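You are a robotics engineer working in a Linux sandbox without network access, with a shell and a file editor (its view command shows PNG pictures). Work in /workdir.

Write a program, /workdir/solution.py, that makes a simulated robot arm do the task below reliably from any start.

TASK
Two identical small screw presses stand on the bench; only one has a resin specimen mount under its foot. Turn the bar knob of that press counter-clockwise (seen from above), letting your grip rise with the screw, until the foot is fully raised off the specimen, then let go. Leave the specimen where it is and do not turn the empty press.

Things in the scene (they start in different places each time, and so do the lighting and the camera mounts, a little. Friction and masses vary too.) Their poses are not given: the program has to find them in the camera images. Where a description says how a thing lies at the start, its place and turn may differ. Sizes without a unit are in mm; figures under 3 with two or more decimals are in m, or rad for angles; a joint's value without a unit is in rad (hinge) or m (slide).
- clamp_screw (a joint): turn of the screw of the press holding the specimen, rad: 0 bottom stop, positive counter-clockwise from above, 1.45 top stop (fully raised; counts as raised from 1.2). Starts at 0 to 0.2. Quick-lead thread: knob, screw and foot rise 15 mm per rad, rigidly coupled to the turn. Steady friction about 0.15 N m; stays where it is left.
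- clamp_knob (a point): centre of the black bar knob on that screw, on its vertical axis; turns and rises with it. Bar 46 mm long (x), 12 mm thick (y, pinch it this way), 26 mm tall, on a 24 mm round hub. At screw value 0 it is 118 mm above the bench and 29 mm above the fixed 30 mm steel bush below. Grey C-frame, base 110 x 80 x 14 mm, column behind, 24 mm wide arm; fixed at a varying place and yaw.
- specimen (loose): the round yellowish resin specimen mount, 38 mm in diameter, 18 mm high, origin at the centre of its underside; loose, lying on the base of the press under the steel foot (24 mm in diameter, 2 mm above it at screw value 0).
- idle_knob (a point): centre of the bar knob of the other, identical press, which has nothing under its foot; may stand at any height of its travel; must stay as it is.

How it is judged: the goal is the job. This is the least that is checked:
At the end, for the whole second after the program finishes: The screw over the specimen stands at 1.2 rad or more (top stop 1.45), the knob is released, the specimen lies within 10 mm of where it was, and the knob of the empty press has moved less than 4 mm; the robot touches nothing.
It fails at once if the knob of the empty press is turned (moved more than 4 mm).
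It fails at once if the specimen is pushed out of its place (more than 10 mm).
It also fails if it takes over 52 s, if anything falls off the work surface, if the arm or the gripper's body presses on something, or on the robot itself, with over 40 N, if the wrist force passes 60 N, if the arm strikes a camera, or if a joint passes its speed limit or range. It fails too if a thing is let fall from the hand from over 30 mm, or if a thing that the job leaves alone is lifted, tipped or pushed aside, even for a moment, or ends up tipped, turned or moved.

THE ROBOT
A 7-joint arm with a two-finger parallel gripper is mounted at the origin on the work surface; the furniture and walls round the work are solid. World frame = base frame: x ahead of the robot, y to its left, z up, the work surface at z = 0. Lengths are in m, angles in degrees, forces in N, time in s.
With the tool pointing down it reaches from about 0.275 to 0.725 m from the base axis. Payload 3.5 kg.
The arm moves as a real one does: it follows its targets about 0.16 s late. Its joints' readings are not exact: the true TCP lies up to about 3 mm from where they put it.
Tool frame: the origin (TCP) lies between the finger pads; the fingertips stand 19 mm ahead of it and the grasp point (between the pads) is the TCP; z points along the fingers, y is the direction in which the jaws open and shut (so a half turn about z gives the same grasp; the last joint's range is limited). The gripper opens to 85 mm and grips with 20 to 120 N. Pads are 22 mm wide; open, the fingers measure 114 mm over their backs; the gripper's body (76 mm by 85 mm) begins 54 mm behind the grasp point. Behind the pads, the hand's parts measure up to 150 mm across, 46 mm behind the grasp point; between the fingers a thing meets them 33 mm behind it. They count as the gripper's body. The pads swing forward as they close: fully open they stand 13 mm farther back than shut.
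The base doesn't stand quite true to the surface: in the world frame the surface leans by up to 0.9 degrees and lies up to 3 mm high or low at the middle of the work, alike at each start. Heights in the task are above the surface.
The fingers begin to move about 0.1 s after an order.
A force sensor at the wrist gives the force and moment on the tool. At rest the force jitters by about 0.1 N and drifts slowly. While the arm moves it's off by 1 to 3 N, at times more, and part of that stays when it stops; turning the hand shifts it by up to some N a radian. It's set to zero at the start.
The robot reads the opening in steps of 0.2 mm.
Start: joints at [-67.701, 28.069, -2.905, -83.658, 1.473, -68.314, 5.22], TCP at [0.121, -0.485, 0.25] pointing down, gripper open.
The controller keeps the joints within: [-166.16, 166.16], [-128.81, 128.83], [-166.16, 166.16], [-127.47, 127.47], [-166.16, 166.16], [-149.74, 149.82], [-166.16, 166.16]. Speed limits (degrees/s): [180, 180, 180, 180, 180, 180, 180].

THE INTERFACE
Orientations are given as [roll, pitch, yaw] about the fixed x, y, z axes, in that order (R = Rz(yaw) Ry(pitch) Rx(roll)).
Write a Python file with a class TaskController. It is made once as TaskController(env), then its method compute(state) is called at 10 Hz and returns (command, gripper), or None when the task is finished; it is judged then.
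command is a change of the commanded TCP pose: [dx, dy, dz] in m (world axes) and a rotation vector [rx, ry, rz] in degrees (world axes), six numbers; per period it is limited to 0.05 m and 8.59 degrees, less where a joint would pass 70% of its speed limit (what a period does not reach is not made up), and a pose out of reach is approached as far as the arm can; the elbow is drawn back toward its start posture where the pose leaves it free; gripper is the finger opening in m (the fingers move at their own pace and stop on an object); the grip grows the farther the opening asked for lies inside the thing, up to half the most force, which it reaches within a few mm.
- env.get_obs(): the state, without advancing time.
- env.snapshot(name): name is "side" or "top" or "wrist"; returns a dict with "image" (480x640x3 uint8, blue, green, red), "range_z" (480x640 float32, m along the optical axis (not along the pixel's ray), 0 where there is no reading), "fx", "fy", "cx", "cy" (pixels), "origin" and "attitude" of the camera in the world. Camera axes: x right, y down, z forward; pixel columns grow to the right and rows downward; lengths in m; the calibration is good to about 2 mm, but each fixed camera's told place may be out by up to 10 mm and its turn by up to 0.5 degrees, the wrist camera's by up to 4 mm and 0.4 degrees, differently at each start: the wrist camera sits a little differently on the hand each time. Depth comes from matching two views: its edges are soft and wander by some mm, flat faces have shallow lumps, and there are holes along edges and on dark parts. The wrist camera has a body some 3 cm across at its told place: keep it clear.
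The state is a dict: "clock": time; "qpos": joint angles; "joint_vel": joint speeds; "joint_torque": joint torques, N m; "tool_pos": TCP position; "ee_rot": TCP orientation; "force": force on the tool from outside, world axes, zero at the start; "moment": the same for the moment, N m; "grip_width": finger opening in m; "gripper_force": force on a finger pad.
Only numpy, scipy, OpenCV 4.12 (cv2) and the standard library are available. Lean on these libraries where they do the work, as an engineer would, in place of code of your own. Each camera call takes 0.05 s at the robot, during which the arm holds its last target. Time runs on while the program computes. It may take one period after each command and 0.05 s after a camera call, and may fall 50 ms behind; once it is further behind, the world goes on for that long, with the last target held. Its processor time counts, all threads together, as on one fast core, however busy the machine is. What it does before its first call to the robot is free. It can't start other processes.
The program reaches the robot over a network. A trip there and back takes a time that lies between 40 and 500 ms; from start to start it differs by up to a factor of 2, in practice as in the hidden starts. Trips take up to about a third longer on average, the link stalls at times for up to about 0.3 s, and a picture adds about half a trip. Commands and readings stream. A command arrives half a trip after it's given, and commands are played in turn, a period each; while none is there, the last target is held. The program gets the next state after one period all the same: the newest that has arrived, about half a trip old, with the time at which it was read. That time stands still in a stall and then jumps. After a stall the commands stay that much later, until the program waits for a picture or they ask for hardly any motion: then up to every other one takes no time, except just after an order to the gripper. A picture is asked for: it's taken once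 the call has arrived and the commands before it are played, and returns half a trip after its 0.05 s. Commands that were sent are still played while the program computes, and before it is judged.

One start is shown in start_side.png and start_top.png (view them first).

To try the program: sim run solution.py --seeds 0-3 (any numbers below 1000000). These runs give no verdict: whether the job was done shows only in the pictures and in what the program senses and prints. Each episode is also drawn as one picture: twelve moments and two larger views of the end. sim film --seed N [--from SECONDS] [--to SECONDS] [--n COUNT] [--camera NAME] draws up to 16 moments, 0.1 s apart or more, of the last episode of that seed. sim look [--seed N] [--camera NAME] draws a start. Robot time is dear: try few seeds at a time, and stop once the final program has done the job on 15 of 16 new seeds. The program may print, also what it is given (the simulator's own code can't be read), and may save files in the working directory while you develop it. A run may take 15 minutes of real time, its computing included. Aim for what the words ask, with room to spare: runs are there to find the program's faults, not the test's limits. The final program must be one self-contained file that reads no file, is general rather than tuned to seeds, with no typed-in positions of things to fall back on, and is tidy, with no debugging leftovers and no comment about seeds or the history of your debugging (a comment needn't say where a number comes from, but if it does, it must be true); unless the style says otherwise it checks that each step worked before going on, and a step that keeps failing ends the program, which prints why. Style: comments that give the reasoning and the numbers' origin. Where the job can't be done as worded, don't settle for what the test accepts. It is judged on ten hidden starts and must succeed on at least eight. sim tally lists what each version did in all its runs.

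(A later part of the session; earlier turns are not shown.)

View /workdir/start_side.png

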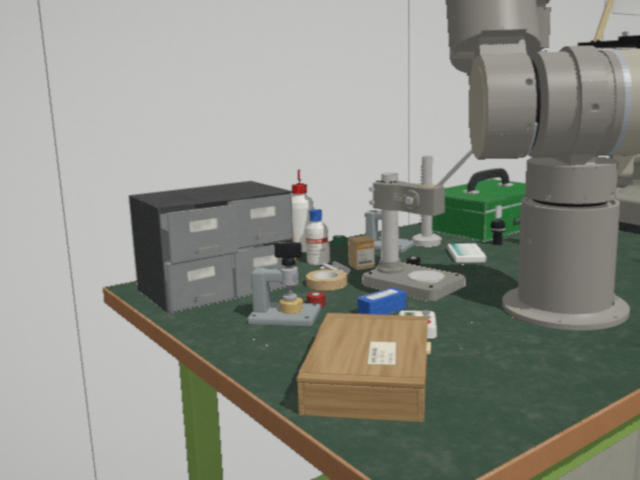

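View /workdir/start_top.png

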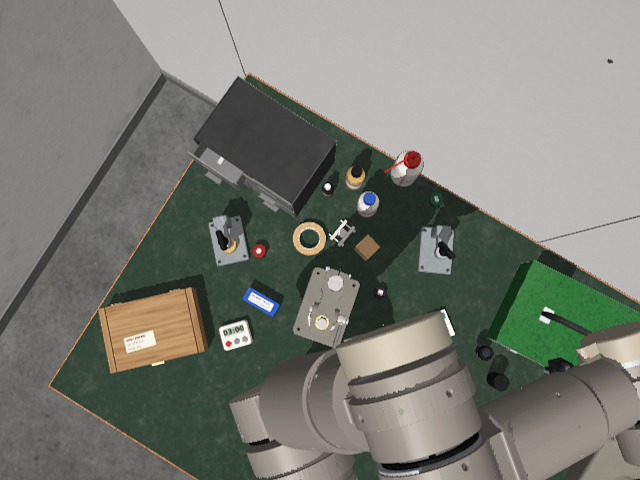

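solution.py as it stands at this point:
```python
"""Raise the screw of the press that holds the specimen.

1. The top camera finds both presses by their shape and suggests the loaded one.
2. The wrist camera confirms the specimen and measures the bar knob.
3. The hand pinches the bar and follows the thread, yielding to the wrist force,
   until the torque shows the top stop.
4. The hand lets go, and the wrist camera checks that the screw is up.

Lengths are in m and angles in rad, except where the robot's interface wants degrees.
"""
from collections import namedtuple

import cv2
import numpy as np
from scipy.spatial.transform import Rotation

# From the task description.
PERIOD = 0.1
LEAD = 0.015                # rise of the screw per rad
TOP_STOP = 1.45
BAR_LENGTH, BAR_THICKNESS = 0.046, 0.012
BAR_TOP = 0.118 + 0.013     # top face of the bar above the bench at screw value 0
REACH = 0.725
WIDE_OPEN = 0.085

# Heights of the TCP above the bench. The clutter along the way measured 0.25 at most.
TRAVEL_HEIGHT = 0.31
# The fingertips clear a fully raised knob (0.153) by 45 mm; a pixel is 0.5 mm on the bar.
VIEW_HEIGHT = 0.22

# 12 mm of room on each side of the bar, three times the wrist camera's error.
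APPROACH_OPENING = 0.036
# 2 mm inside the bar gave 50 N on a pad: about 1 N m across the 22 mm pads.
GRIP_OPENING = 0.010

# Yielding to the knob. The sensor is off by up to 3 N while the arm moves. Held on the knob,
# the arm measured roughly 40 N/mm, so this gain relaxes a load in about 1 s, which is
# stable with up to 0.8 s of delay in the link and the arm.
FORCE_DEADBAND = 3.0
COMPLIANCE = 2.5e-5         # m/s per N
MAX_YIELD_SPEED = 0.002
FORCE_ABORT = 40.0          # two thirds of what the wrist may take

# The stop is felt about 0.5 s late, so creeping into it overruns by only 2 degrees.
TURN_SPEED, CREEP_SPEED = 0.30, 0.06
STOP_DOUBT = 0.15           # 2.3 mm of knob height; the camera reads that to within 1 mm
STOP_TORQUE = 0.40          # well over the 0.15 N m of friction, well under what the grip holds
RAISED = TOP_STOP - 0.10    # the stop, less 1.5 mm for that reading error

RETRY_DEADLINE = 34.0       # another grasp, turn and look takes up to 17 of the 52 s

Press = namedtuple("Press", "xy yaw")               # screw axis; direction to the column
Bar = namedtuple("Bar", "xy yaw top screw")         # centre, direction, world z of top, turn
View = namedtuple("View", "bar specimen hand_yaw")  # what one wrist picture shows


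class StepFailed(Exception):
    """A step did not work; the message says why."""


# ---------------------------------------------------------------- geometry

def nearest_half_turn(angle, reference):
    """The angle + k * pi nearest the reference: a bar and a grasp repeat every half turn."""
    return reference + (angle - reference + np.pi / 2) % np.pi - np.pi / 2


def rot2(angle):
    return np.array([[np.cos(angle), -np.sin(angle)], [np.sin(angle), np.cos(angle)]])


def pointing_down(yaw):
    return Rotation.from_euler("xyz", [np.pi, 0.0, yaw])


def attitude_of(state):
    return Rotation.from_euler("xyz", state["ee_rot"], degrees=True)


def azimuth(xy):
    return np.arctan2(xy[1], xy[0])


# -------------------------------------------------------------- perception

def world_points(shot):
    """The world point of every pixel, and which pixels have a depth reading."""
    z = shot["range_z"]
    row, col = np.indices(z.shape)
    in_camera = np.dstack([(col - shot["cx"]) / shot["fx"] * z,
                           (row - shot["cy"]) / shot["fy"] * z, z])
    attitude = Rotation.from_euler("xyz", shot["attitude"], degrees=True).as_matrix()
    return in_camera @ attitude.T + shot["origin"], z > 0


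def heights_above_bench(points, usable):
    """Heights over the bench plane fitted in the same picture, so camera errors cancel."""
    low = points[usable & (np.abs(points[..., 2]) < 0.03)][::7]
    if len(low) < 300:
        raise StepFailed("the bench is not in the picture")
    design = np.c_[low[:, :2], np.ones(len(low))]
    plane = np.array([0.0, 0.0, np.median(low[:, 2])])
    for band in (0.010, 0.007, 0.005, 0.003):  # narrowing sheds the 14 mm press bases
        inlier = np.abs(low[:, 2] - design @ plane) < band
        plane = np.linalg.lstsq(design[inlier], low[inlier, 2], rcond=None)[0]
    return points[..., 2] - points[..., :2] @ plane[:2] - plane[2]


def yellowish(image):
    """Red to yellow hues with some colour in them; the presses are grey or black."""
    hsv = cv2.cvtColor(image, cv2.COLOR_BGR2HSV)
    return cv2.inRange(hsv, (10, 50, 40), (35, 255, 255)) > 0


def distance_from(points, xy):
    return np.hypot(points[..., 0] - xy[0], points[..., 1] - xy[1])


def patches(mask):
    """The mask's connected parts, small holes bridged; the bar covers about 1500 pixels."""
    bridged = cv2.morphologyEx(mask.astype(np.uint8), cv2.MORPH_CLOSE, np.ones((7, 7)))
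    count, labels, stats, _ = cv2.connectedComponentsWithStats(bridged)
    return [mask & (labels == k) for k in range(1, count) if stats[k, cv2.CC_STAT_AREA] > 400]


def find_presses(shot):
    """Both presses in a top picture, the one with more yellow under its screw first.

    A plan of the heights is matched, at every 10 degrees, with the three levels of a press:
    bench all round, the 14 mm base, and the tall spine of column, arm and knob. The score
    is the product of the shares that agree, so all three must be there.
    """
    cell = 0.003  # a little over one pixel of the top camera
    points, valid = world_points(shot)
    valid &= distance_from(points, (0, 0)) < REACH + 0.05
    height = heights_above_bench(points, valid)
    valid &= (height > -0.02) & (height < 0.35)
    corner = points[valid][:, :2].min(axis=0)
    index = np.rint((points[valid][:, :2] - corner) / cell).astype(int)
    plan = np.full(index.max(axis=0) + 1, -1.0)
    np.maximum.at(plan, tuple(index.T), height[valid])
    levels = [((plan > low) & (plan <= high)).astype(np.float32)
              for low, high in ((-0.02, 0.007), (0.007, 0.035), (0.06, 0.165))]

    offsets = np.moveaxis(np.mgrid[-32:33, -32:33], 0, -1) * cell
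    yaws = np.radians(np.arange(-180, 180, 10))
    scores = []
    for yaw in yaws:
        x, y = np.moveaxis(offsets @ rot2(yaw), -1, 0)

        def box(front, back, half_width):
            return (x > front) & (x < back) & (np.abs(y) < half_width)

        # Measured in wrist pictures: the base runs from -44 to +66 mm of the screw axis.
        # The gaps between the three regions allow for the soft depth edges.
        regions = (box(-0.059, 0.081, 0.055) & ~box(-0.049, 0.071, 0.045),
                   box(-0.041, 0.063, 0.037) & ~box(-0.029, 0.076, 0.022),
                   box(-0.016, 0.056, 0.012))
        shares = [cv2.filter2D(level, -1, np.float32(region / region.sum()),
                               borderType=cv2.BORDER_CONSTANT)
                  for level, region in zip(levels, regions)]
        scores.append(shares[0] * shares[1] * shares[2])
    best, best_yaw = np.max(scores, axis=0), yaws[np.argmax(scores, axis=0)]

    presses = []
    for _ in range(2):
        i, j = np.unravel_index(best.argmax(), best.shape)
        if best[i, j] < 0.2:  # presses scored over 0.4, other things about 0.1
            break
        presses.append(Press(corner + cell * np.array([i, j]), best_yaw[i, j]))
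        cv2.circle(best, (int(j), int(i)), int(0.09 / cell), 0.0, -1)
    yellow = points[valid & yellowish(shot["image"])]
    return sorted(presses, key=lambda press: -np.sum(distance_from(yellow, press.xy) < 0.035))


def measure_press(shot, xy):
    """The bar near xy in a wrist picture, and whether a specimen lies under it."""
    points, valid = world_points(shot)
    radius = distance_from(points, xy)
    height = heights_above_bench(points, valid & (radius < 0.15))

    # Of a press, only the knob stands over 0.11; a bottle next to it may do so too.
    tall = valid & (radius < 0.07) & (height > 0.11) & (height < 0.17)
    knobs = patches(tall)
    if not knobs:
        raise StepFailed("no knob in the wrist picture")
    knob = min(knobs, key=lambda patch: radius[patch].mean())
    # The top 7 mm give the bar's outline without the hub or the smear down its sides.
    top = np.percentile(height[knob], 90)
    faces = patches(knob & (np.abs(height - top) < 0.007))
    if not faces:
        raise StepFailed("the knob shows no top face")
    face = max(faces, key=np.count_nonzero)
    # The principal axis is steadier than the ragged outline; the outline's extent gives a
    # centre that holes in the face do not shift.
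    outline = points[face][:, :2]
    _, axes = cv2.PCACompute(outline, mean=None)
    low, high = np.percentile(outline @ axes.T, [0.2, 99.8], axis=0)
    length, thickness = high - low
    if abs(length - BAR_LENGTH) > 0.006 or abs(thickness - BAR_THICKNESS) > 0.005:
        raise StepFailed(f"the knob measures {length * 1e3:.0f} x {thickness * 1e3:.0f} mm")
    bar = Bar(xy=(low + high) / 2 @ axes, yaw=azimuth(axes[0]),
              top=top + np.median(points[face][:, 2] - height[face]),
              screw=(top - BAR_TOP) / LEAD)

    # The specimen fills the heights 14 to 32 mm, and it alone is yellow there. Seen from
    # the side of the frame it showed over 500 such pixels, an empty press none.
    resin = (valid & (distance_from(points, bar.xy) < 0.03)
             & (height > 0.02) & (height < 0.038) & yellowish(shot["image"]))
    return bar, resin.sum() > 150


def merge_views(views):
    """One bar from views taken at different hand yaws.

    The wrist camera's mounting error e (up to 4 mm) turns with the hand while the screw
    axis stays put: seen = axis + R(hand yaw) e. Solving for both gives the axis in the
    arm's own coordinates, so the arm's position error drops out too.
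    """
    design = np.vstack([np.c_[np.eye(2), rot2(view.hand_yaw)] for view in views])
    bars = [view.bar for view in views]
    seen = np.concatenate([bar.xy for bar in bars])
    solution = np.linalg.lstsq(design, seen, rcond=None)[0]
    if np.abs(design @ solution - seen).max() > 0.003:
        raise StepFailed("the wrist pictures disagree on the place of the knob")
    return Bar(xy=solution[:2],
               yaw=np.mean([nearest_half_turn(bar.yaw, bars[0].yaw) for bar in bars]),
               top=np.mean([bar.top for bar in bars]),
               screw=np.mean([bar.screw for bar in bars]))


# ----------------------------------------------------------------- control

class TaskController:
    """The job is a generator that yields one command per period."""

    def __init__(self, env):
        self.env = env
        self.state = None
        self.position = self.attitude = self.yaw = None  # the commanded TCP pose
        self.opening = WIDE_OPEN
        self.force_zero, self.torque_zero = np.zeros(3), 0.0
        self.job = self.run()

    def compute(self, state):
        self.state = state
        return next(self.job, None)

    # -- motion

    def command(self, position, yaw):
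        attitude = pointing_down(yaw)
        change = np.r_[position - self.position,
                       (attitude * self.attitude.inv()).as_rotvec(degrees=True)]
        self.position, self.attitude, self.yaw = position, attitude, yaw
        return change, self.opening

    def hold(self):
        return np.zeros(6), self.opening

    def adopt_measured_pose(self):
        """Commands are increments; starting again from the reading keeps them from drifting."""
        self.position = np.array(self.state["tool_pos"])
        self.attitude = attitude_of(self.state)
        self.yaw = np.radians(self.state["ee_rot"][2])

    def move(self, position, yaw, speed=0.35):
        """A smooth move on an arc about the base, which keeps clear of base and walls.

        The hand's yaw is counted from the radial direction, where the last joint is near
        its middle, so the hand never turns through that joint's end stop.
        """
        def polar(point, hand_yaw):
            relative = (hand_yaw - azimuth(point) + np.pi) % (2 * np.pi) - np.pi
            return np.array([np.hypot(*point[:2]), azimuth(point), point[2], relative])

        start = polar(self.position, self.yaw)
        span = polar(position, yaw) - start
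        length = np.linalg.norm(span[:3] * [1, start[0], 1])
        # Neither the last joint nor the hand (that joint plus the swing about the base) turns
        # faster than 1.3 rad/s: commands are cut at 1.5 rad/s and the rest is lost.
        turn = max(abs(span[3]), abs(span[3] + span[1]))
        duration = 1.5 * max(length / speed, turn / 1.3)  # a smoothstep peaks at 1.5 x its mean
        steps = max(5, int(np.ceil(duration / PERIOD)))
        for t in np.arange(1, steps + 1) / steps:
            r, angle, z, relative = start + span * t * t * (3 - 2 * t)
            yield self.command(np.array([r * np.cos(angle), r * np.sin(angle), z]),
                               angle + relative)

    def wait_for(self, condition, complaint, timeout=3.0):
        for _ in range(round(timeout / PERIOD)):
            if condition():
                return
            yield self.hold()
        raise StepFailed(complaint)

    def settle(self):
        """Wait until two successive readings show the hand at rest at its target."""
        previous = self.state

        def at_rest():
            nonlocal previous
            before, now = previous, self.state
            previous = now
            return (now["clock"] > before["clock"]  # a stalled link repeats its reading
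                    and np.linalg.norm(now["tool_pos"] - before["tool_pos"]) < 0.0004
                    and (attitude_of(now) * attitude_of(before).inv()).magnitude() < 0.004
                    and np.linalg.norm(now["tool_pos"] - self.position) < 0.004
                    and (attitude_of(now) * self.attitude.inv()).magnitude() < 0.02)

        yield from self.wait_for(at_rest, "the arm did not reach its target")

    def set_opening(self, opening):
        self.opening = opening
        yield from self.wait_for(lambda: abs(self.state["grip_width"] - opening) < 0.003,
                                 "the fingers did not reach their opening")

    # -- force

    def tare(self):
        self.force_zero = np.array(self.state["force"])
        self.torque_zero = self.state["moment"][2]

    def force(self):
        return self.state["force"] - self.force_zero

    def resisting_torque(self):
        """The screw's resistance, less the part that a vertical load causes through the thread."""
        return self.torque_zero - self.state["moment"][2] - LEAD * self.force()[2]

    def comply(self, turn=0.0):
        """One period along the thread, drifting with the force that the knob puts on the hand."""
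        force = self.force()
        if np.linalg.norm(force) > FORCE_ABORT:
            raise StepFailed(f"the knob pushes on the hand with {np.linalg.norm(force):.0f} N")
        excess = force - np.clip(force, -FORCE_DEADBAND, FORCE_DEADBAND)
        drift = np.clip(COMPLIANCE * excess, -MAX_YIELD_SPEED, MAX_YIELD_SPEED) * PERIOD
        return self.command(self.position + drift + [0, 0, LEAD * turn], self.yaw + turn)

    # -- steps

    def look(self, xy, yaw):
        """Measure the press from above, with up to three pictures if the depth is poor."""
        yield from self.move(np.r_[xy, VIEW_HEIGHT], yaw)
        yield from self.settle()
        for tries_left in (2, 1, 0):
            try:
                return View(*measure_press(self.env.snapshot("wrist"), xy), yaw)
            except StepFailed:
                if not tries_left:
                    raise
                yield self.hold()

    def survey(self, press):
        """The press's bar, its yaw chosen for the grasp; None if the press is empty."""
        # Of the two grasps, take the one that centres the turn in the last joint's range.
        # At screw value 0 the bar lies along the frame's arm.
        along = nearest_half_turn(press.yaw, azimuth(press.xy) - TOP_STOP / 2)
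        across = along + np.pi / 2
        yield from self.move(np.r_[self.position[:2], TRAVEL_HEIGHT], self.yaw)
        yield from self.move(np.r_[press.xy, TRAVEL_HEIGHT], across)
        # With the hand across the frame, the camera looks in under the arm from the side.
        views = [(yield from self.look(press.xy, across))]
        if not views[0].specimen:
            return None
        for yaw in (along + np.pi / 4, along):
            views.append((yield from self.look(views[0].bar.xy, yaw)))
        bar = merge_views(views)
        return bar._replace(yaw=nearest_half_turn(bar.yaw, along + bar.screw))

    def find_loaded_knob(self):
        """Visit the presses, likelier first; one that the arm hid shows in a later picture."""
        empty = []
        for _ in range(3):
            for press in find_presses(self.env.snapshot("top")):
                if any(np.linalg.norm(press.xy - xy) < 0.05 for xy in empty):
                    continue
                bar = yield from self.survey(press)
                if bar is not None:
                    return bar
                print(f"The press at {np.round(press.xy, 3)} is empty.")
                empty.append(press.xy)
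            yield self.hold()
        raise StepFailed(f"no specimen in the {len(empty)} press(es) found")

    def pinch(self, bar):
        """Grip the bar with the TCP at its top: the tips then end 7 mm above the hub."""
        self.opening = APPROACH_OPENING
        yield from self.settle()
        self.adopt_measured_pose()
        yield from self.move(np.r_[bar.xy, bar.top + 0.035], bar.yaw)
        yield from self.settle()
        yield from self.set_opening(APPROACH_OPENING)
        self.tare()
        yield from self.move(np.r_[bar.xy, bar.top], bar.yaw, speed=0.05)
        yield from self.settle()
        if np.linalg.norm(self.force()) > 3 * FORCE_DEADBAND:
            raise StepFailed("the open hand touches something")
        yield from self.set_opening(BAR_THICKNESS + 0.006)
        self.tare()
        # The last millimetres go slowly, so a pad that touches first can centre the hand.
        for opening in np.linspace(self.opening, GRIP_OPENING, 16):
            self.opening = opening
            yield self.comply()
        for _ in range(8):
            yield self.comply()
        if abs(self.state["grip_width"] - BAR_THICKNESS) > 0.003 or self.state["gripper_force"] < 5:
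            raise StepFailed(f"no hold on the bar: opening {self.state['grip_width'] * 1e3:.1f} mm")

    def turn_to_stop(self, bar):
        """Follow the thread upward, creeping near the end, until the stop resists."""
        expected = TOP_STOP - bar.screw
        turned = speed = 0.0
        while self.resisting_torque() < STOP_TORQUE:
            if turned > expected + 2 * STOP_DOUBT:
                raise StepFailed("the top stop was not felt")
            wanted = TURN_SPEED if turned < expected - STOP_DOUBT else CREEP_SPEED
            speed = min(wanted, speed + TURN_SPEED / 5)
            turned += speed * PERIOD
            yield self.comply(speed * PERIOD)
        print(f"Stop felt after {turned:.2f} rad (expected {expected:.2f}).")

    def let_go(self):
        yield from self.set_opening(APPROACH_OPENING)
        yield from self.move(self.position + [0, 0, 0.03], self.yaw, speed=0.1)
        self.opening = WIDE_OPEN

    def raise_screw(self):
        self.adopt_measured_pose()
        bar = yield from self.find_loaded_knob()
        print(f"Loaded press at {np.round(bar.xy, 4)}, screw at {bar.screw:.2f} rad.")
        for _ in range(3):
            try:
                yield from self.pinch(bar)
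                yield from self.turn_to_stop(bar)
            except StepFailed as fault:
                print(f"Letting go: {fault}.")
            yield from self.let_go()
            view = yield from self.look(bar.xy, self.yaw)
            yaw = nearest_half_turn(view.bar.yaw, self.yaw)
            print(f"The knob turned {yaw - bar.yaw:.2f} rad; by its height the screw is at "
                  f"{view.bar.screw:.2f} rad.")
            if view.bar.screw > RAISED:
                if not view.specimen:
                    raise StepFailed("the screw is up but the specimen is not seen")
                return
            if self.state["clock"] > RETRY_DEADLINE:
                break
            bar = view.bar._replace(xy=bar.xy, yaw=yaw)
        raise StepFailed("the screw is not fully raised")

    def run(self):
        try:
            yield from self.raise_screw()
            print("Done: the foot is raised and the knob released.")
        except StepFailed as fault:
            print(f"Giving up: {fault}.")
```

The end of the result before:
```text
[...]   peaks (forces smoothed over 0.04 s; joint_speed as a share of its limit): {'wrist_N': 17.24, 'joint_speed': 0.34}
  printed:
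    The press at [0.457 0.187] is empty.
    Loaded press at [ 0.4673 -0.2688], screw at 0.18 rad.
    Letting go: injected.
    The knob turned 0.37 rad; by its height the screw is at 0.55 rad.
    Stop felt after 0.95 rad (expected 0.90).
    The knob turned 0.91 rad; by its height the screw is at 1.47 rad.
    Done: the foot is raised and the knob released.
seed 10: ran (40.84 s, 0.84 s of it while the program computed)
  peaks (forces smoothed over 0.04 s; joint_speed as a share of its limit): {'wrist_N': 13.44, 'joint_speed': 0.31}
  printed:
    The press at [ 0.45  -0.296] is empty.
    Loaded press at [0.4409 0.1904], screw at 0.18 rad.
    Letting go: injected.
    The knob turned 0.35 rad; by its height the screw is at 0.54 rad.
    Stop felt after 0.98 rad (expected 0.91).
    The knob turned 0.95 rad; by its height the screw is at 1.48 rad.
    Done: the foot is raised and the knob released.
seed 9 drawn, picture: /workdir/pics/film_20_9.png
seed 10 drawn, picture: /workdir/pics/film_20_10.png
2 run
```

```bash
cd /workdir; python3 - <<'E'
s=open('solution.py').read()
s=s.replace("presses scored over 0.4, other things about 0.1","presses scored about 0.5, other things about 0.1")
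s=s.replace('''Held on the knob,
# the arm measured roughly 40 N/mm, so this gain relaxes a load in about 1 s, which is
# stable with up to 0.8 s of delay in the link and the arm.''','''Logged forces
# suggest a stiffness of roughly 40 N/mm on the knob, so this gain relaxes a load in about
# 1 s: slow enough for the 0.5 to 0.8 s of delay in the link and the arm.''')
open('solution.py','w').write(s)
E
cat solution.py; sim run solution.py --seeds 100-107
```

```text
"""Raise the screw of the press that holds the specimen.

1. The top camera finds both presses by their shape and suggests the loaded one.
2. The wrist camera confirms the specimen and measures the bar knob.
3. The hand pinches the bar and follows the thread, yielding to the wrist force,
   until the torque shows the top stop.
4. The hand lets go, and the wrist camera checks that the screw is up.

Lengths are in m and angles in rad, except where the robot's interface wants degrees.
"""
from collections import namedtuple

import cv2
import numpy as np
from scipy.spatial.transform import Rotation

# From the task description.
PERIOD = 0.1
LEAD = 0.015                # rise of the screw per rad
TOP_STOP = 1.45
BAR_LENGTH, BAR_THICKNESS = 0.046, 0.012
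BAR_TOP = 0.118 + 0.013     # top face of the bar above the bench at screw value 0
REACH = 0.725
WIDE_OPEN = 0.085

# Heights of the TCP above the bench. The clutter along the way measured 0.25 at most.
TRAVEL_HEIGHT = 0.31
# The fingertips clear a fully raised knob (0.153) by 45 mm; a pixel is 0.5 mm on the bar.
VIEW_HEIGHT = 0.22

# 12 mm of room on each side of the bar, three times the wrist camera's error.
APPROACH_OPENING = 0.036
# 2 mm inside the bar gave 50 N on a pad: about 1 N m across the 22 mm pads.
GRIP_OPENING = 0.010

# Yielding to the knob. The sensor is off by up to 3 N while the arm moves. Logged forces
# suggest a stiffness of roughly 40 N/mm on the knob, so this gain relaxes a load in about
# 1 s: slow enough for the 0.5 to 0.8 s of delay in the link and the arm.
FORCE_DEADBAND = 3.0
COMPLIANCE = 2.5e-5         # m/s per N
MAX_YIELD_SPEED = 0.002
FORCE_ABORT = 40.0          # two thirds of what the wrist may take

# The stop is felt about 0.5 s late, so creeping into it overruns by only 2 degrees.
TURN_SPEED, CREEP_SPEED = 0.30, 0.06
STOP_DOUBT = 0.15           # 2.3 mm of knob height; the camera reads that to within 1 mm
STOP_TORQUE = 0.40          # well over the 0.15 N m of friction, well under what the grip holds
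RAISED = TOP_STOP - 0.10    # the stop, less 1.5 mm for that reading error

RETRY_DEADLINE = 34.0       # another grasp, turn and look takes up to 17 of the 52 s

Press = namedtuple("Press", "xy yaw")               # screw axis; direction to the column
Bar = namedtuple("Bar", "xy yaw top screw")         # centre, direction, world z of top, turn
View = namedtuple("View", "bar specimen hand_yaw")  # what one wrist picture shows


class StepFailed(Exception):
    """A step did not work; the message says why."""


# ---------------------------------------------------------------- geometry

def nearest_half_turn(angle, reference):
    """The angle + k * pi nearest the reference: a bar and a grasp repeat every half turn."""
    return reference + (angle - reference + np.pi / 2) % np.pi - np.pi / 2


def rot2(angle):
    return np.array([[np.cos(angle), -np.sin(angle)], [np.sin(angle), np.cos(angle)]])


def pointing_down(yaw):
    return Rotation.from_euler("xyz", [np.pi, 0.0, yaw])


def attitude_of(state):
    return Rotation.from_euler("xyz", state["ee_rot"], degrees=True)


def azimuth(xy):
    return np.arctan2(xy[1], xy[0])


# -------------------------------------------------------------- perception

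def world_points(shot):
    """The world point of every pixel, and which pixels have a depth reading."""
    z = shot["range_z"]
    row, col = np.indices(z.shape)
    in_camera = np.dstack([(col - shot["cx"]) / shot["fx"] * z,
                           (row - shot["cy"]) / shot["fy"] * z, z])
    attitude = Rotation.from_euler("xyz", shot["attitude"], degrees=True).as_matrix()
    return in_camera @ attitude.T + shot["origin"], z > 0


def heights_above_bench(points, usable):
    """Heights over the bench plane fitted in the same picture, so camera errors cancel."""
    low = points[usable & (np.abs(points[..., 2]) < 0.03)][::7]
    if len(low) < 300:
        raise StepFailed("the bench is not in the picture")
    design = np.c_[low[:, :2], np.ones(len(low))]
    plane = np.array([0.0, 0.0, np.median(low[:, 2])])
    for band in (0.010, 0.007, 0.005, 0.003):  # narrowing sheds the 14 mm press bases
        inlier = np.abs(low[:, 2] - design @ plane) < band
        plane = np.linalg.lstsq(design[inlier], low[inlier, 2], rcond=None)[0]
    return points[..., 2] - points[..., :2] @ plane[:2] - plane[2]


def yellowish(image):
    """Red to yellow hues with some colour in them; the presses are grey or black."""
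    hsv = cv2.cvtColor(image, cv2.COLOR_BGR2HSV)
    return cv2.inRange(hsv, (10, 50, 40), (35, 255, 255)) > 0


def distance_from(points, xy):
    return np.hypot(points[..., 0] - xy[0], points[..., 1] - xy[1])


def patches(mask):
    """The mask's connected parts, small holes bridged; the bar covers about 1500 pixels."""
    bridged = cv2.morphologyEx(mask.astype(np.uint8), cv2.MORPH_CLOSE, np.ones((7, 7)))
    count, labels, stats, _ = cv2.connectedComponentsWithStats(bridged)
    return [mask & (labels == k) for k in range(1, count) if stats[k, cv2.CC_STAT_AREA] > 400]


def find_presses(shot):
    """Both presses in a top picture, the one with more yellow under its screw first.

    A plan of the heights is matched, at every 10 degrees, with the three levels of a press:
    bench all round, the 14 mm base, and the tall spine of column, arm and knob. The score
    is the product of the shares that agree, so all three must be there.
    """
    cell = 0.003  # a little over one pixel of the top camera
    points, valid = world_points(shot)
    valid &= distance_from(points, (0, 0)) < REACH + 0.05
    height = heights_above_bench(points, valid)
    valid &= (height > -0.02) & (height < 0.35)
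    corner = points[valid][:, :2].min(axis=0)
    index = np.rint((points[valid][:, :2] - corner) / cell).astype(int)
    plan = np.full(index.max(axis=0) + 1, -1.0)
    np.maximum.at(plan, tuple(index.T), height[valid])
    levels = [((plan > low) & (plan <= high)).astype(np.float32)
              for low, high in ((-0.02, 0.007), (0.007, 0.035), (0.06, 0.165))]

    offsets = np.moveaxis(np.mgrid[-32:33, -32:33], 0, -1) * cell
    yaws = np.radians(np.arange(-180, 180, 10))
    scores = []
    for yaw in yaws:
        x, y = np.moveaxis(offsets @ rot2(yaw), -1, 0)

        def box(front, back, half_width):
            return (x > front) & (x < back) & (np.abs(y) < half_width)

        # Measured in wrist pictures: the base runs from -44 to +66 mm of the screw axis.
        # The gaps between the three regions allow for the soft depth edges.
        regions = (box(-0.059, 0.081, 0.055) & ~box(-0.049, 0.071, 0.045),
                   box(-0.041, 0.063, 0.037) & ~box(-0.029, 0.076, 0.022),
                   box(-0.016, 0.056, 0.012))
        shares = [cv2.filter2D(level, -1, np.float32(region / region.sum()),
                               borderType=cv2.BORDER_CONSTANT)
                  for level, region in zip(levels, regions)]
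        scores.append(shares[0] * shares[1] * shares[2])
    best, best_yaw = np.max(scores, axis=0), yaws[np.argmax(scores, axis=0)]

    presses = []
    for _ in range(2):
        i, j = np.unravel_index(best.argmax(), best.shape)
        if best[i, j] < 0.2:  # presses scored about 0.5, other things about 0.1
            break
        presses.append(Press(corner + cell * np.array([i, j]), best_yaw[i, j]))
        cv2.circle(best, (int(j), int(i)), int(0.09 / cell), 0.0, -1)
    yellow = points[valid & yellowish(shot["image"])]
    return sorted(presses, key=lambda press: -np.sum(distance_from(yellow, press.xy) < 0.035))


def measure_press(shot, xy):
    """The bar near xy in a wrist picture, and whether a specimen lies under it."""
    points, valid = world_points(shot)
    radius = distance_from(points, xy)
    height = heights_above_bench(points, valid & (radius < 0.15))

    # Of a press, only the knob stands over 0.11; a bottle next to it may do so too.
    tall = valid & (radius < 0.07) & (height > 0.11) & (height < 0.17)
    knobs = patches(tall)
    if not knobs:
        raise StepFailed("no knob in the wrist picture")
    knob = min(knobs, key=lambda patch: radius[patch].mean())
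    # The top 7 mm give the bar's outline without the hub or the smear down its sides.
    top = np.percentile(height[knob], 90)
    faces = patches(knob & (np.abs(height - top) < 0.007))
    if not faces:
        raise StepFailed("the knob shows no top face")
    face = max(faces, key=np.count_nonzero)
    # The principal axis is steadier than the ragged outline; the outline's extent gives a
    # centre that holes in the face do not shift.
    outline = points[face][:, :2]
    _, axes = cv2.PCACompute(outline, mean=None)
    low, high = np.percentile(outline @ axes.T, [0.2, 99.8], axis=0)
    length, thickness = high - low
    if abs(length - BAR_LENGTH) > 0.006 or abs(thickness - BAR_THICKNESS) > 0.005:
        raise StepFailed(f"the knob measures {length * 1e3:.0f} x {thickness * 1e3:.0f} mm")
    bar = Bar(xy=(low + high) / 2 @ axes, yaw=azimuth(axes[0]),
              top=top + np.median(points[face][:, 2] - height[face]),
              screw=(top - BAR_TOP) / LEAD)

    # The specimen fills the heights 14 to 32 mm, and it alone is yellow there. Seen from
    # the side of the frame it showed over 500 such pixels, an empty press none.
    resin = (valid & (distance_from(points, bar.xy) < 0.03)
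             & (height > 0.02) & (height < 0.038) & yellowish(shot["image"]))
    return bar, resin.sum() > 150


def merge_views(views):
    """One bar from views taken at different hand yaws.

    The wrist camera's mounting error e (up to 4 mm) turns with the hand while the screw
    axis stays put: seen = axis + R(hand yaw) e. Solving for both gives the axis in the
    arm's own coordinates, so the arm's position error drops out too.
    """
    design = np.vstack([np.c_[np.eye(2), rot2(view.hand_yaw)] for view in views])
    bars = [view.bar for view in views]
    seen = np.concatenate([bar.xy for bar in bars])
    solution = np.linalg.lstsq(design, seen, rcond=None)[0]
    if np.abs(design @ solution - seen).max() > 0.003:
        raise StepFailed("the wrist pictures disagree on the place of the knob")
    return Bar(xy=solution[:2],
               yaw=np.mean([nearest_half_turn(bar.yaw, bars[0].yaw) for bar in bars]),
               top=np.mean([bar.top for bar in bars]),
               screw=np.mean([bar.screw for bar in bars]))


# ----------------------------------------------------------------- control

class TaskController:
    """The job is a generator that yields one command per period."""

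    def __init__(self, env):
        self.env = env
        self.state = None
        self.position = self.attitude = self.yaw = None  # the commanded TCP pose
        self.opening = WIDE_OPEN
        self.force_zero, self.torque_zero = np.zeros(3), 0.0
        self.job = self.run()

    def compute(self, state):
        self.state = state
        return next(self.job, None)

    # -- motion

    def command(self, position, yaw):
        attitude = pointing_down(yaw)
        change = np.r_[position - self.position,
                       (attitude * self.attitude.inv()).as_rotvec(degrees=True)]
        self.position, self.attitude, self.yaw = position, attitude, yaw
        return change, self.opening

    def hold(self):
        return np.zeros(6), self.opening

    def adopt_measured_pose(self):
        """Commands are increments; starting again from the reading keeps them from drifting."""
        self.position = np.array(self.state["tool_pos"])
        self.attitude = attitude_of(self.state)
        self.yaw = np.radians(self.state["ee_rot"][2])

    def move(self, position, yaw, speed=0.35):
        """A smooth move on an arc about the base, which keeps clear of base and walls.

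        The hand's yaw is counted from the radial direction, where the last joint is near
        its middle, so the hand never turns through that joint's end stop.
        """
        def polar(point, hand_yaw):
            relative = (hand_yaw - azimuth(point) + np.pi) % (2 * np.pi) - np.pi
            return np.array([np.hypot(*point[:2]), azimuth(point), point[2], relative])

        start = polar(self.position, self.yaw)
        span = polar(position, yaw) - start
        length = np.linalg.norm(span[:3] * [1, start[0], 1])
        # Neither the last joint nor the hand (that joint plus the swing about the base) turns
        # faster than 1.3 rad/s: commands are cut at 1.5 rad/s and the rest is lost.
        turn = max(abs(span[3]), abs(span[3] + span[1]))
        duration = 1.5 * max(length / speed, turn / 1.3)  # a smoothstep peaks at 1.5 x its mean
        steps = max(5, int(np.ceil(duration / PERIOD)))
        for t in np.arange(1, steps + 1) / steps:
            r, angle, z, relative = start + span * t * t * (3 - 2 * t)
            yield self.command(np.array([r * np.cos(angle), r * np.sin(angle), z]),
                               angle + relative)

    def wait_for(self, condition, complaint, timeout=3.0):
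        for _ in range(round(timeout / PERIOD)):
            if condition():
                return
            yield self.hold()
        raise StepFailed(complaint)

    def settle(self):
        """Wait until two successive readings show the hand at rest at its target."""
        previous = self.state

        def at_rest():
            nonlocal previous
            before, now = previous, self.state
            previous = now
            return (now["clock"] > before["clock"]  # a stalled link repeats its reading
                    and np.linalg.norm(now["tool_pos"] - before["tool_pos"]) < 0.0004
                    and (attitude_of(now) * attitude_of(before).inv()).magnitude() < 0.004
                    and np.linalg.norm(now["tool_pos"] - self.position) < 0.004
                    and (attitude_of(now) * self.attitude.inv()).magnitude() < 0.02)

        yield from self.wait_for(at_rest, "the arm did not reach its target")

    def set_opening(self, opening):
        self.opening = opening
        yield from self.wait_for(lambda: abs(self.state["grip_width"] - opening) < 0.003,
                                 "the fingers did not reach their opening")

    # -- force

    def tare(self):
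        self.force_zero = np.array(self.state["force"])
        self.torque_zero = self.state["moment"][2]

    def force(self):
        return self.state["force"] - self.force_zero

    def resisting_torque(self):
        """The screw's resistance, less the part that a vertical load causes through the thread."""
        return self.torque_zero - self.state["moment"][2] - LEAD * self.force()[2]

    def comply(self, turn=0.0):
        """One period along the thread, drifting with the force that the knob puts on the hand."""
        force = self.force()
        if np.linalg.norm(force) > FORCE_ABORT:
            raise StepFailed(f"the knob pushes on the hand with {np.linalg.norm(force):.0f} N")
        excess = force - np.clip(force, -FORCE_DEADBAND, FORCE_DEADBAND)
        drift = np.clip(COMPLIANCE * excess, -MAX_YIELD_SPEED, MAX_YIELD_SPEED) * PERIOD
        return self.command(self.position + drift + [0, 0, LEAD * turn], self.yaw + turn)

    # -- steps

    def look(self, xy, yaw):
        """Measure the press from above, with up to three pictures if the depth is poor."""
        yield from self.move(np.r_[xy, VIEW_HEIGHT], yaw)
        yield from self.settle()
        for tries_left in (2, 1, 0):
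            try:
                return View(*measure_press(self.env.snapshot("wrist"), xy), yaw)
            except StepFailed:
                if not tries_left:
                    raise
                yield self.hold()

    def survey(self, press):
        """The press's bar, its yaw chosen for the grasp; None if the press is empty."""
        # Of the two grasps, take the one that centres the turn in the last joint's range.
        # At screw value 0 the bar lies along the frame's arm.
        along = nearest_half_turn(press.yaw, azimuth(press.xy) - TOP_STOP / 2)
        across = along + np.pi / 2
        yield from self.move(np.r_[self.position[:2], TRAVEL_HEIGHT], self.yaw)
        yield from self.move(np.r_[press.xy, TRAVEL_HEIGHT], across)
        # With the hand across the frame, the camera looks in under the arm from the side.
        views = [(yield from self.look(press.xy, across))]
        if not views[0].specimen:
            return None
        for yaw in (along + np.pi / 4, along):
            views.append((yield from self.look(views[0].bar.xy, yaw)))
        bar = merge_views(views)
        return bar._replace(yaw=nearest_half_turn(bar.yaw, along + bar.screw))

    def find_loaded_knob(self):
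        """Visit the presses, likelier first; one that the arm hid shows in a later picture."""
        empty = []
        for _ in range(3):
            for press in find_presses(self.env.snapshot("top")):
                if any(np.linalg.norm(press.xy - xy) < 0.05 for xy in empty):
                    continue
                bar = yield from self.survey(press)
                if bar is not None:
                    return bar
                print(f"The press at {np.round(press.xy, 3)} is empty.")
                empty.append(press.xy)
            yield self.hold()
        raise StepFailed(f"no specimen in the {len(empty)} press(es) found")

    def pinch(self, bar):
        """Grip the bar with the TCP at its top: the tips then end 7 mm above the hub."""
        self.opening = APPROACH_OPENING
        yield from self.settle()
        self.adopt_measured_pose()
        yield from self.move(np.r_[bar.xy, bar.top + 0.035], bar.yaw)
        yield from self.settle()
        yield from self.set_opening(APPROACH_OPENING)
        self.tare()
        yield from self.move(np.r_[bar.xy, bar.top], bar.yaw, speed=0.05)
        yield from self.settle()
        if np.linalg.norm(self.force()) > 3 * FORCE_DEADBAND:
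            raise StepFailed("the open hand touches something")
        yield from self.set_opening(BAR_THICKNESS + 0.006)
        self.tare()
        # The last millimetres go slowly, so a pad that touches first can centre the hand.
        for opening in np.linspace(self.opening, GRIP_OPENING, 16):
            self.opening = opening
            yield self.comply()
        for _ in range(8):
            yield self.comply()
        if abs(self.state["grip_width"] - BAR_THICKNESS) > 0.003 or self.state["gripper_force"] < 5:
            raise StepFailed(f"no hold on the bar: opening {self.state['grip_width'] * 1e3:.1f} mm")

    def turn_to_stop(self, bar):
        """Follow the thread upward, creeping near the end, until the stop resists."""
        expected = TOP_STOP - bar.screw
        turned = speed = 0.0
        while self.resisting_torque() < STOP_TORQUE:
            if turned > expected + 2 * STOP_DOUBT:
                raise StepFailed("the top stop was not felt")
            wanted = TURN_SPEED if turned < expected - STOP_DOUBT else CREEP_SPEED
            speed = min(wanted, speed + TURN_SPEED / 5)
            turned += speed * PERIOD
            yield self.comply(speed * PERIOD)
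        print(f"Stop felt after {turned:.2f} rad (expected {expected:.2f}).")

    def let_go(self):
        yield from self.set_opening(APPROACH_OPENING)
        yield from self.move(self.position + [0, 0, 0.03], self.yaw, speed=0.1)
        self.opening = WIDE_OPEN

    def raise_screw(self):
        self.adopt_measured_pose()
        bar = yield from self.find_loaded_knob()
        print(f"Loaded press at {np.round(bar.xy, 4)}, screw at {bar.screw:.2f} rad.")
        for _ in range(3):
            try:
                yield from self.pinch(bar)
                yield from self.turn_to_stop(bar)
            except StepFailed as fault:
                print(f"Letting go: {fault}.")
            yield from self.let_go()
            view = yield from self.look(bar.xy, self.yaw)
            yaw = nearest_half_turn(view.bar.yaw, self.yaw)
            print(f"The knob turned {yaw - bar.yaw:.2f} rad; by its height the screw is at "
                  f"{view.bar.screw:.2f} rad.")
            if view.bar.screw > RAISED:
                if not view.specimen:
                    raise StepFailed("the screw is up but the specimen is not seen")
                return
            if self.state["clock"] > RETRY_DEADLINE:
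                break
            bar = view.bar._replace(xy=bar.xy, yaw=yaw)
        raise StepFailed("the screw is not fully raised")

    def run(self):
        try:
            yield from self.raise_screw()
            print("Done: the foot is raised and the knob released.")
        except StepFailed as fault:
            print(f"Giving up: {fault}.")
seed 100: ran (28.38 s, 0.54 s of it while the program computed)
  peaks (forces smoothed over 0.04 s; joint_speed as a share of its limit): {'wrist_N': 15.58, 'joint_speed': 0.33}
  printed:
    Loaded press at [0.4294 0.1877], screw at 0.16 rad.
    Stop felt after 1.37 rad (expected 1.29).
    The knob turned 1.32 rad; by its height the screw is at 1.49 rad.
    Done: the foot is raised and the knob released.
seed 101: ran (26.86 s, 0.54 s of it while the program computed)
  peaks (forces smoothed over 0.04 s; joint_speed as a share of its limit): {'wrist_N': 10.55, 'joint_speed': 0.33}
  printed:
    Loaded press at [ 0.3787 -0.2551], screw at 0.03 rad.
    Stop felt after 1.47 rad (expected 1.42).
    The knob turned 1.45 rad; by its height the screw is at 1.47 rad.
    Done: the foot is raised and the knob released.
seed 102: ran (28.06 s, 0.62 s of it while the program computed)
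  peaks (forces smoothed over 0.04 s; joint_speed as a share of its limit): {'wrist_N': 14.74, 'joint_speed': 0.33}
  printed:
    Loaded press at [0.4293 0.2585], screw at 0.11 rad.
    Stop felt after 1.38 rad (expected 1.34).
    The knob turned 1.34 rad; by its height the screw is at 1.45 rad.
    Done: the foot is raised and the knob released.
seed 103: ran (29.24 s, 0.52 s of it while the program computed)
  peaks (forces smoothed over 0.04 s; joint_speed as a share of its limit): {'wrist_N': 14.0, 'joint_speed': 0.33}
  printed:
    Loaded press at [0.4267 0.2075], screw at 0.04 rad.
    Stop felt after 1.49 rad (expected 1.41).
    The knob turned 1.45 rad; by its height the screw is at 1.49 rad.
    Done: the foot is raised and the knob released.
seed 104: ran (28.26 s, 0.4 s of it while the program computed)
  peaks (forces smoothed over 0.04 s; joint_speed as a share of its limit): {'wrist_N': 12.91, 'joint_speed': 0.33}
  printed:
    Loaded press at [0.4645 0.2367], screw at 0.22 rad.
    Stop felt after 1.31 rad (expected 1.23).
    The knob turned 1.29 rad; by its height the screw is at 1.51 rad.
    Done: the foot is raised and the knob released.
seed 105: ran (28.68 s, 0.7 s of it while the program computed)
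  peaks (forces smoothed over 0.04 s; joint_speed as a share of its limit): {'wrist_N': 14.16, 'joint_speed': 0.33}
  printed:
    Loaded press at [0.407 0.28 ], screw at 0.07 rad.
    Stop felt after 1.42 rad (expected 1.38).
    The knob turned 1.40 rad; by its height the screw is at 1.46 rad.
    Done: the foot is raised and the knob released.
seed 106: ran (27.57 s, 0.24 s of it while the program computed)
  peaks (forces smoothed over 0.04 s; joint_speed as a share of its limit): {'wrist_N': 13.56, 'joint_speed': 0.33}
  printed:
    Loaded press at [ 0.4522 -0.3601], screw at 0.05 rad.
    Stop felt after 1.46 rad (expected 1.40).
    The knob turned 1.42 rad; by its height the screw is at 1.47 rad.
    Done: the foot is raised and the knob released.
seed 107: ran (29.28 s, 0.65 s of it while the program computed)
  peaks (forces smoothed over 0.04 s; joint_speed as a share of its limit): {'wrist_N': 15.03, 'joint_speed': 0.33}
  printed:
    Loaded press at [0.4104 0.1273], screw at 0.06 rad.
    Stop felt after 1.47 rad (expected 1.39).
    The knob turned 1.44 rad; by its height the screw is at 1.50 rad.
    Done: the foot is raised and the knob released.
seed 100 drawn, picture: /workdir/pics/film_28_100.png
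seed 101 drawn, picture: /workdir/pics/film_28_101.png
seed 102 drawn, picture: /workdir/pics/film_28_102.png
seed 103 drawn, picture: /workdir/pics/film_28_103.png
seed 104 drawn, picture: /workdir/pics/film_28_104.png
seed 105 drawn, picture: /workdir/pics/film_28_105.png
seed 106 drawn, picture: /workdir/pics/film_28_106.png
seed 107 drawn, picture: /workdir/pics/film_28_107.png
8 run
```

```bash
cd /workdir; sim run solution.py --seeds 108-115; sim tally
```

View /workdir/pics/film_28_107.png

```text
seed 108: ran (28.62 s, 0.71 s of it while the program computed)
  peaks (forces smoothed over 0.04 s; joint_speed as a share of its limit): {'wrist_N': 14.58, 'joint_speed': 0.33}
  printed:
    Loaded press at [0.4146 0.1835], screw at 0.07 rad.
    Stop felt after 1.46 rad (expected 1.38).
    The knob turned 1.42 rad; by its height the screw is at 1.49 rad.
    Done: the foot is raised and the knob released.
seed 109: ran (28.53 s, 0.3 s of it while the program computed)
  peaks (forces smoothed over 0.04 s; joint_speed as a share of its limit): {'wrist_N': 12.96, 'joint_speed': 0.33}
  printed:
    Loaded press at [ 0.392  -0.3938], screw at 0.05 rad.
    Stop felt after 1.46 rad (expected 1.40).
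    The knob turned 1.40 rad; by its height the screw is at 1.45 rad.
    Done: the foot is raised and the knob released.
seed 110: ran (26.71 s, 0.6 s of it while the program computed)
  peaks (forces smoothed over 0.04 s; joint_speed as a share of its limit): {'wrist_N': 9.84, 'joint_speed': 0.33}
  printed:
    Loaded press at [ 0.4891 -0.2917], screw at 0.16 rad.
    Stop felt after 1.36 rad (expected 1.29).
    The knob turned 1.30 rad; by its height the screw is at 1.48 rad.
    Done: the foot is raised and the knob released.
seed 111: ran (26.85 s, 0.32 s of it while the program computed)
  peaks (forces smoothed over 0.04 s; joint_speed as a share of its limit): {'wrist_N': 14.56, 'joint_speed': 0.33}
  printed:
    Loaded press at [ 0.4426 -0.2523], screw at 0.12 rad.
    Stop felt after 1.39 rad (expected 1.33).
    The knob turned 1.36 rad; by its height the screw is at 1.48 rad.
    Done: the foot is raised and the knob released.
seed 112: ran (28.68 s, 0.22 s of it while the program computed)
  peaks (forces smoothed over 0.04 s; joint_speed as a share of its limit): {'wrist_N': 14.31, 'joint_speed': 0.33}
  printed:
    Loaded press at [0.3993 0.2479], screw at 0.18 rad.
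    Stop felt after 1.33 rad (expected 1.27).
    The knob turned 1.28 rad; by its height the screw is at 1.46 rad.
    Done: the foot is raised and the knob released.
seed 113: ran (28.62 s, 0.42 s of it while the program computed)
  peaks (forces smoothed over 0.04 s; joint_speed as a share of its limit): {'wrist_N': 12.69, 'joint_speed': 0.33}
  printed:
    Loaded press at [0.4037 0.2733], screw at 0.05 rad.
    Stop felt after 1.45 rad (expected 1.40).
    The knob turned 1.41 rad; by its height the screw is at 1.48 rad.
    Done: the foot is raised and the knob released.
seed 114: ran (25.34 s, 0.45 s of it while the program computed)
  peaks (forces smoothed over 0.04 s; joint_speed as a share of its limit): {'wrist_N': 14.8, 'joint_speed': 0.34}
  printed:
    Loaded press at [ 0.4107 -0.287 ], screw at 0.03 rad.
    Stop felt after 1.45 rad (expected 1.42).
    The knob turned 1.42 rad; by its height the screw is at 1.44 rad.
    Done: the foot is raised and the knob released.
seed 115: ran (26.13 s, 0.55 s of it while the program computed)
  peaks (forces smoothed over 0.04 s; joint_speed as a share of its limit): {'wrist_N': 15.52, 'joint_speed': 0.33}
  printed:
    Loaded press at [ 0.3653 -0.3588], screw at 0.06 rad.
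    Stop felt after 1.46 rad (expected 1.39).
    The knob turned 1.42 rad; by its height the screw is at 1.49 rad.
    Done: the foot is raised and the knob released.
seed 108 drawn, picture: /workdir/pics/film_36_108.png
seed 109 drawn, picture: /workdir/pics/film_36_109.png
seed 110 drawn, picture: /workdir/pics/film_36_110.png
seed 111 drawn, picture: /workdir/pics/film_36_111.png
seed 112 drawn, picture: /workdir/pics/film_36_112.png
seed 113 drawn, picture: /workdir/pics/film_36_113.png
seed 114 drawn, picture: /workdir/pics/film_36_114.png
seed 115 drawn, picture: /workdir/pics/film_36_115.png
8 run
version 1, probe0.py: 4 runs, on seeds 0-3; peak wrist force 0 N, highest fall 0 mm, largest shift of a thing to be left alone 0 mm
version 2, probe1.py: 2 runs, on seeds 2,4; peak wrist force 1 N, highest fall 0 mm, largest shift of a thing to be left alone 0 mm
version 3, dev.py: 1 runs, on seeds 4; peak wrist force 2 N, highest fall 0 mm, largest shift of a thing to be left alone 0 mm
version 4, dev.py: 1 runs, on seeds 4; peak wrist force 15 N, highest fall 0 mm, largest shift of a thing to be left alone 0 mm
version 5, dev.py: 8 runs, on seeds 0-3,5-8; peak wrist force 18 N, highest fall 0 mm, largest shift of a thing to be left alone 0 mm
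version 6, dev.py: 2 runs, on seeds 5,7; peak wrist force 15 N, highest fall 0 mm, largest shift of a thing to be left alone 0 mm
version 7, dev2.py: 2 runs, on seeds 9-10; peak wrist force 17 N, highest fall 0 mm, largest shift of a thing to be left alone 0 mm
version 8, solution.py as it stands: 16 runs, on seeds 100-115; peak wrist force 16 N, highest fall 0 mm, largest shift of a thing to be left alone 0 mm
```

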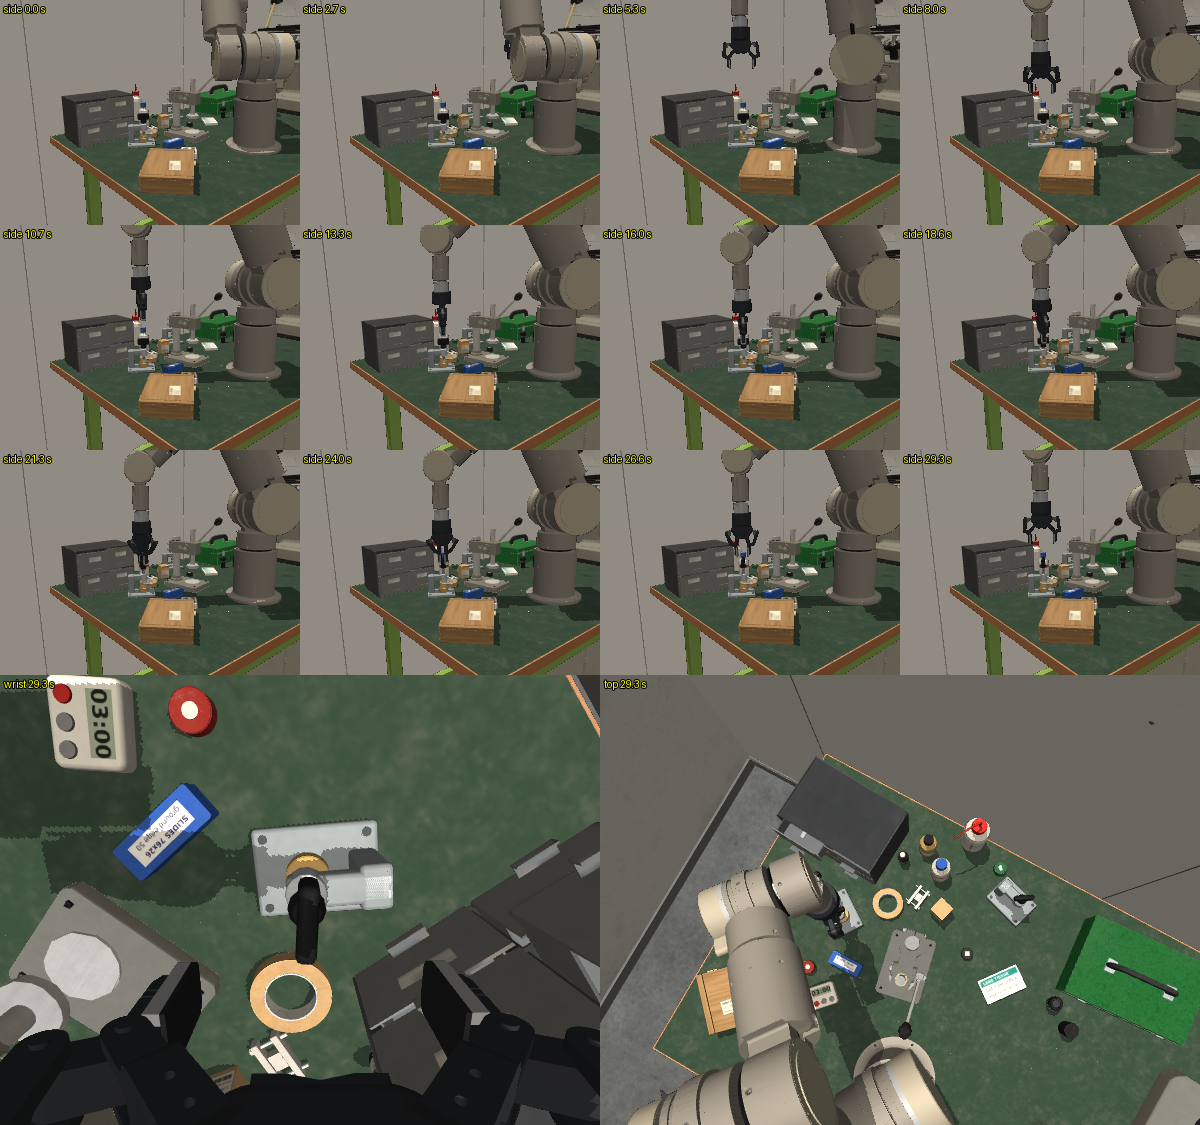

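```bash
cd /workdir; python3 - <<'E'
import cv2,glob,numpy as np
ims=[cv2.imread(glob.glob(f'pics/film_*_{s}.png')[0])[770:1010,180:440] for s in range(100,116)]
cv2.imwrite('pics/ends.png',cv2.resize(np.vstack([np.hstack(ims[i:i+4]) for i in range(0,16,4)]),None,fx=1.3,fy=1.3))
E
mkdir -p dev && mv probe*.py dev*.py tail*.py t[123].py v*.py s2.py show.py top.py util.py a.png b.png data dev/; rm -rf __pycache__; ls
```

View /workdir/pics/ends.png

```text
dev
pics
solution.py
start_side.png
start_top.png
```

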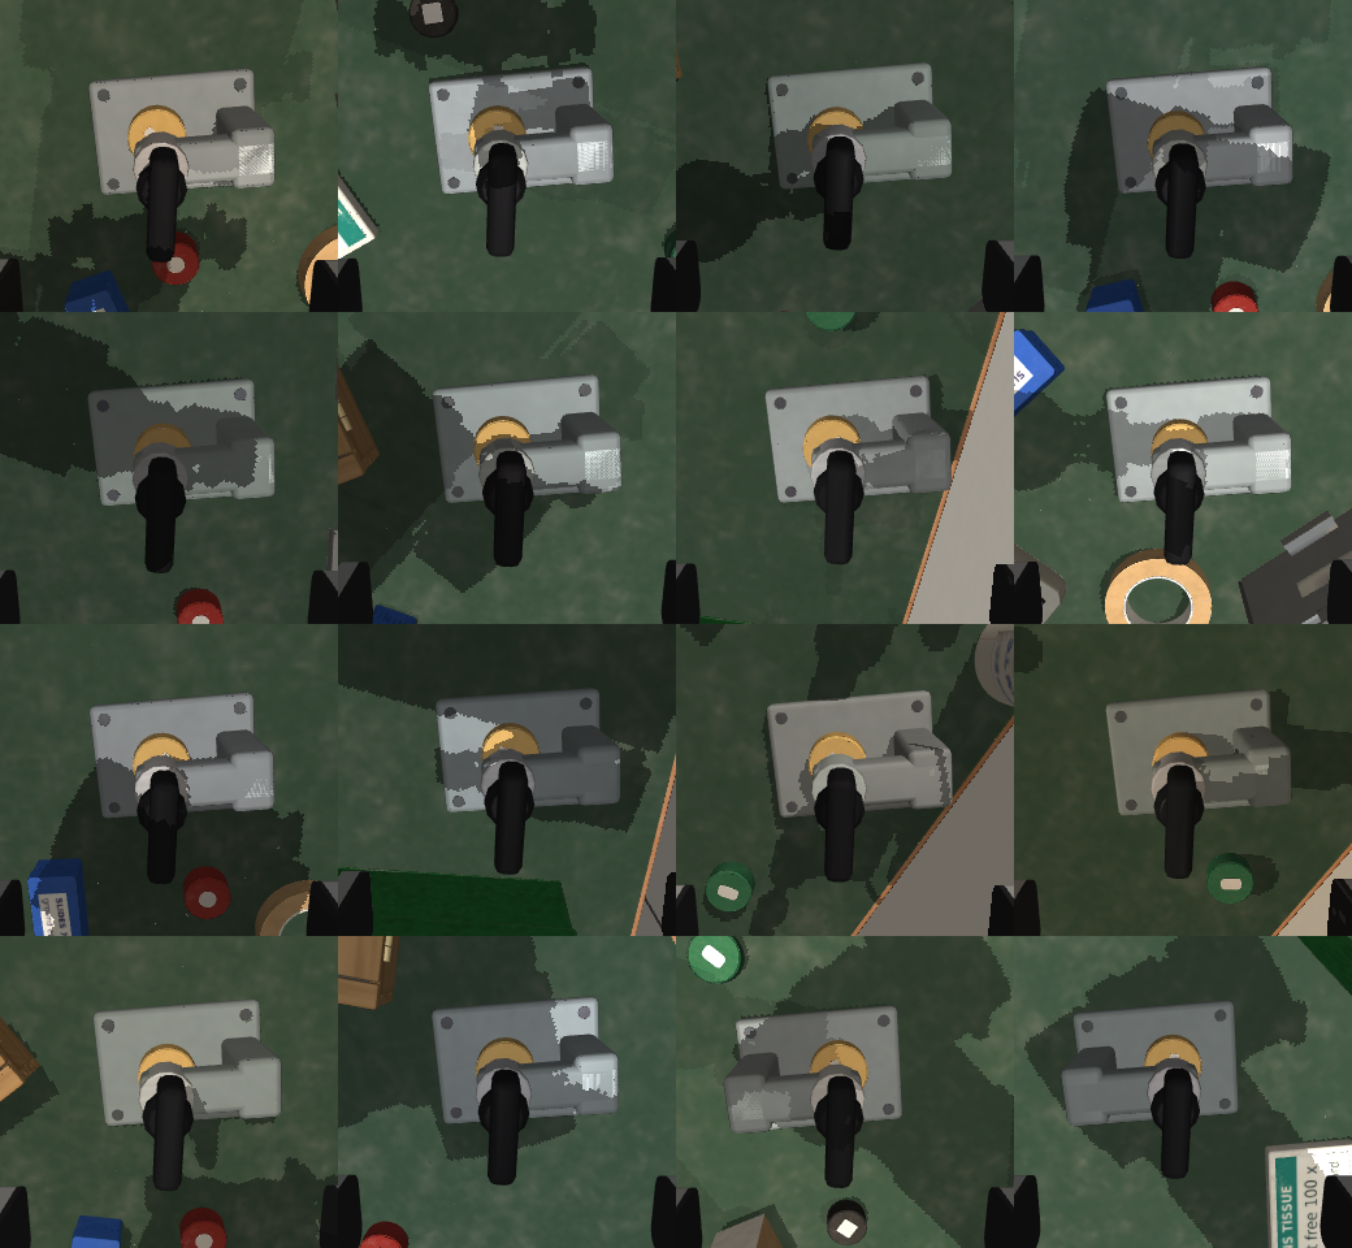

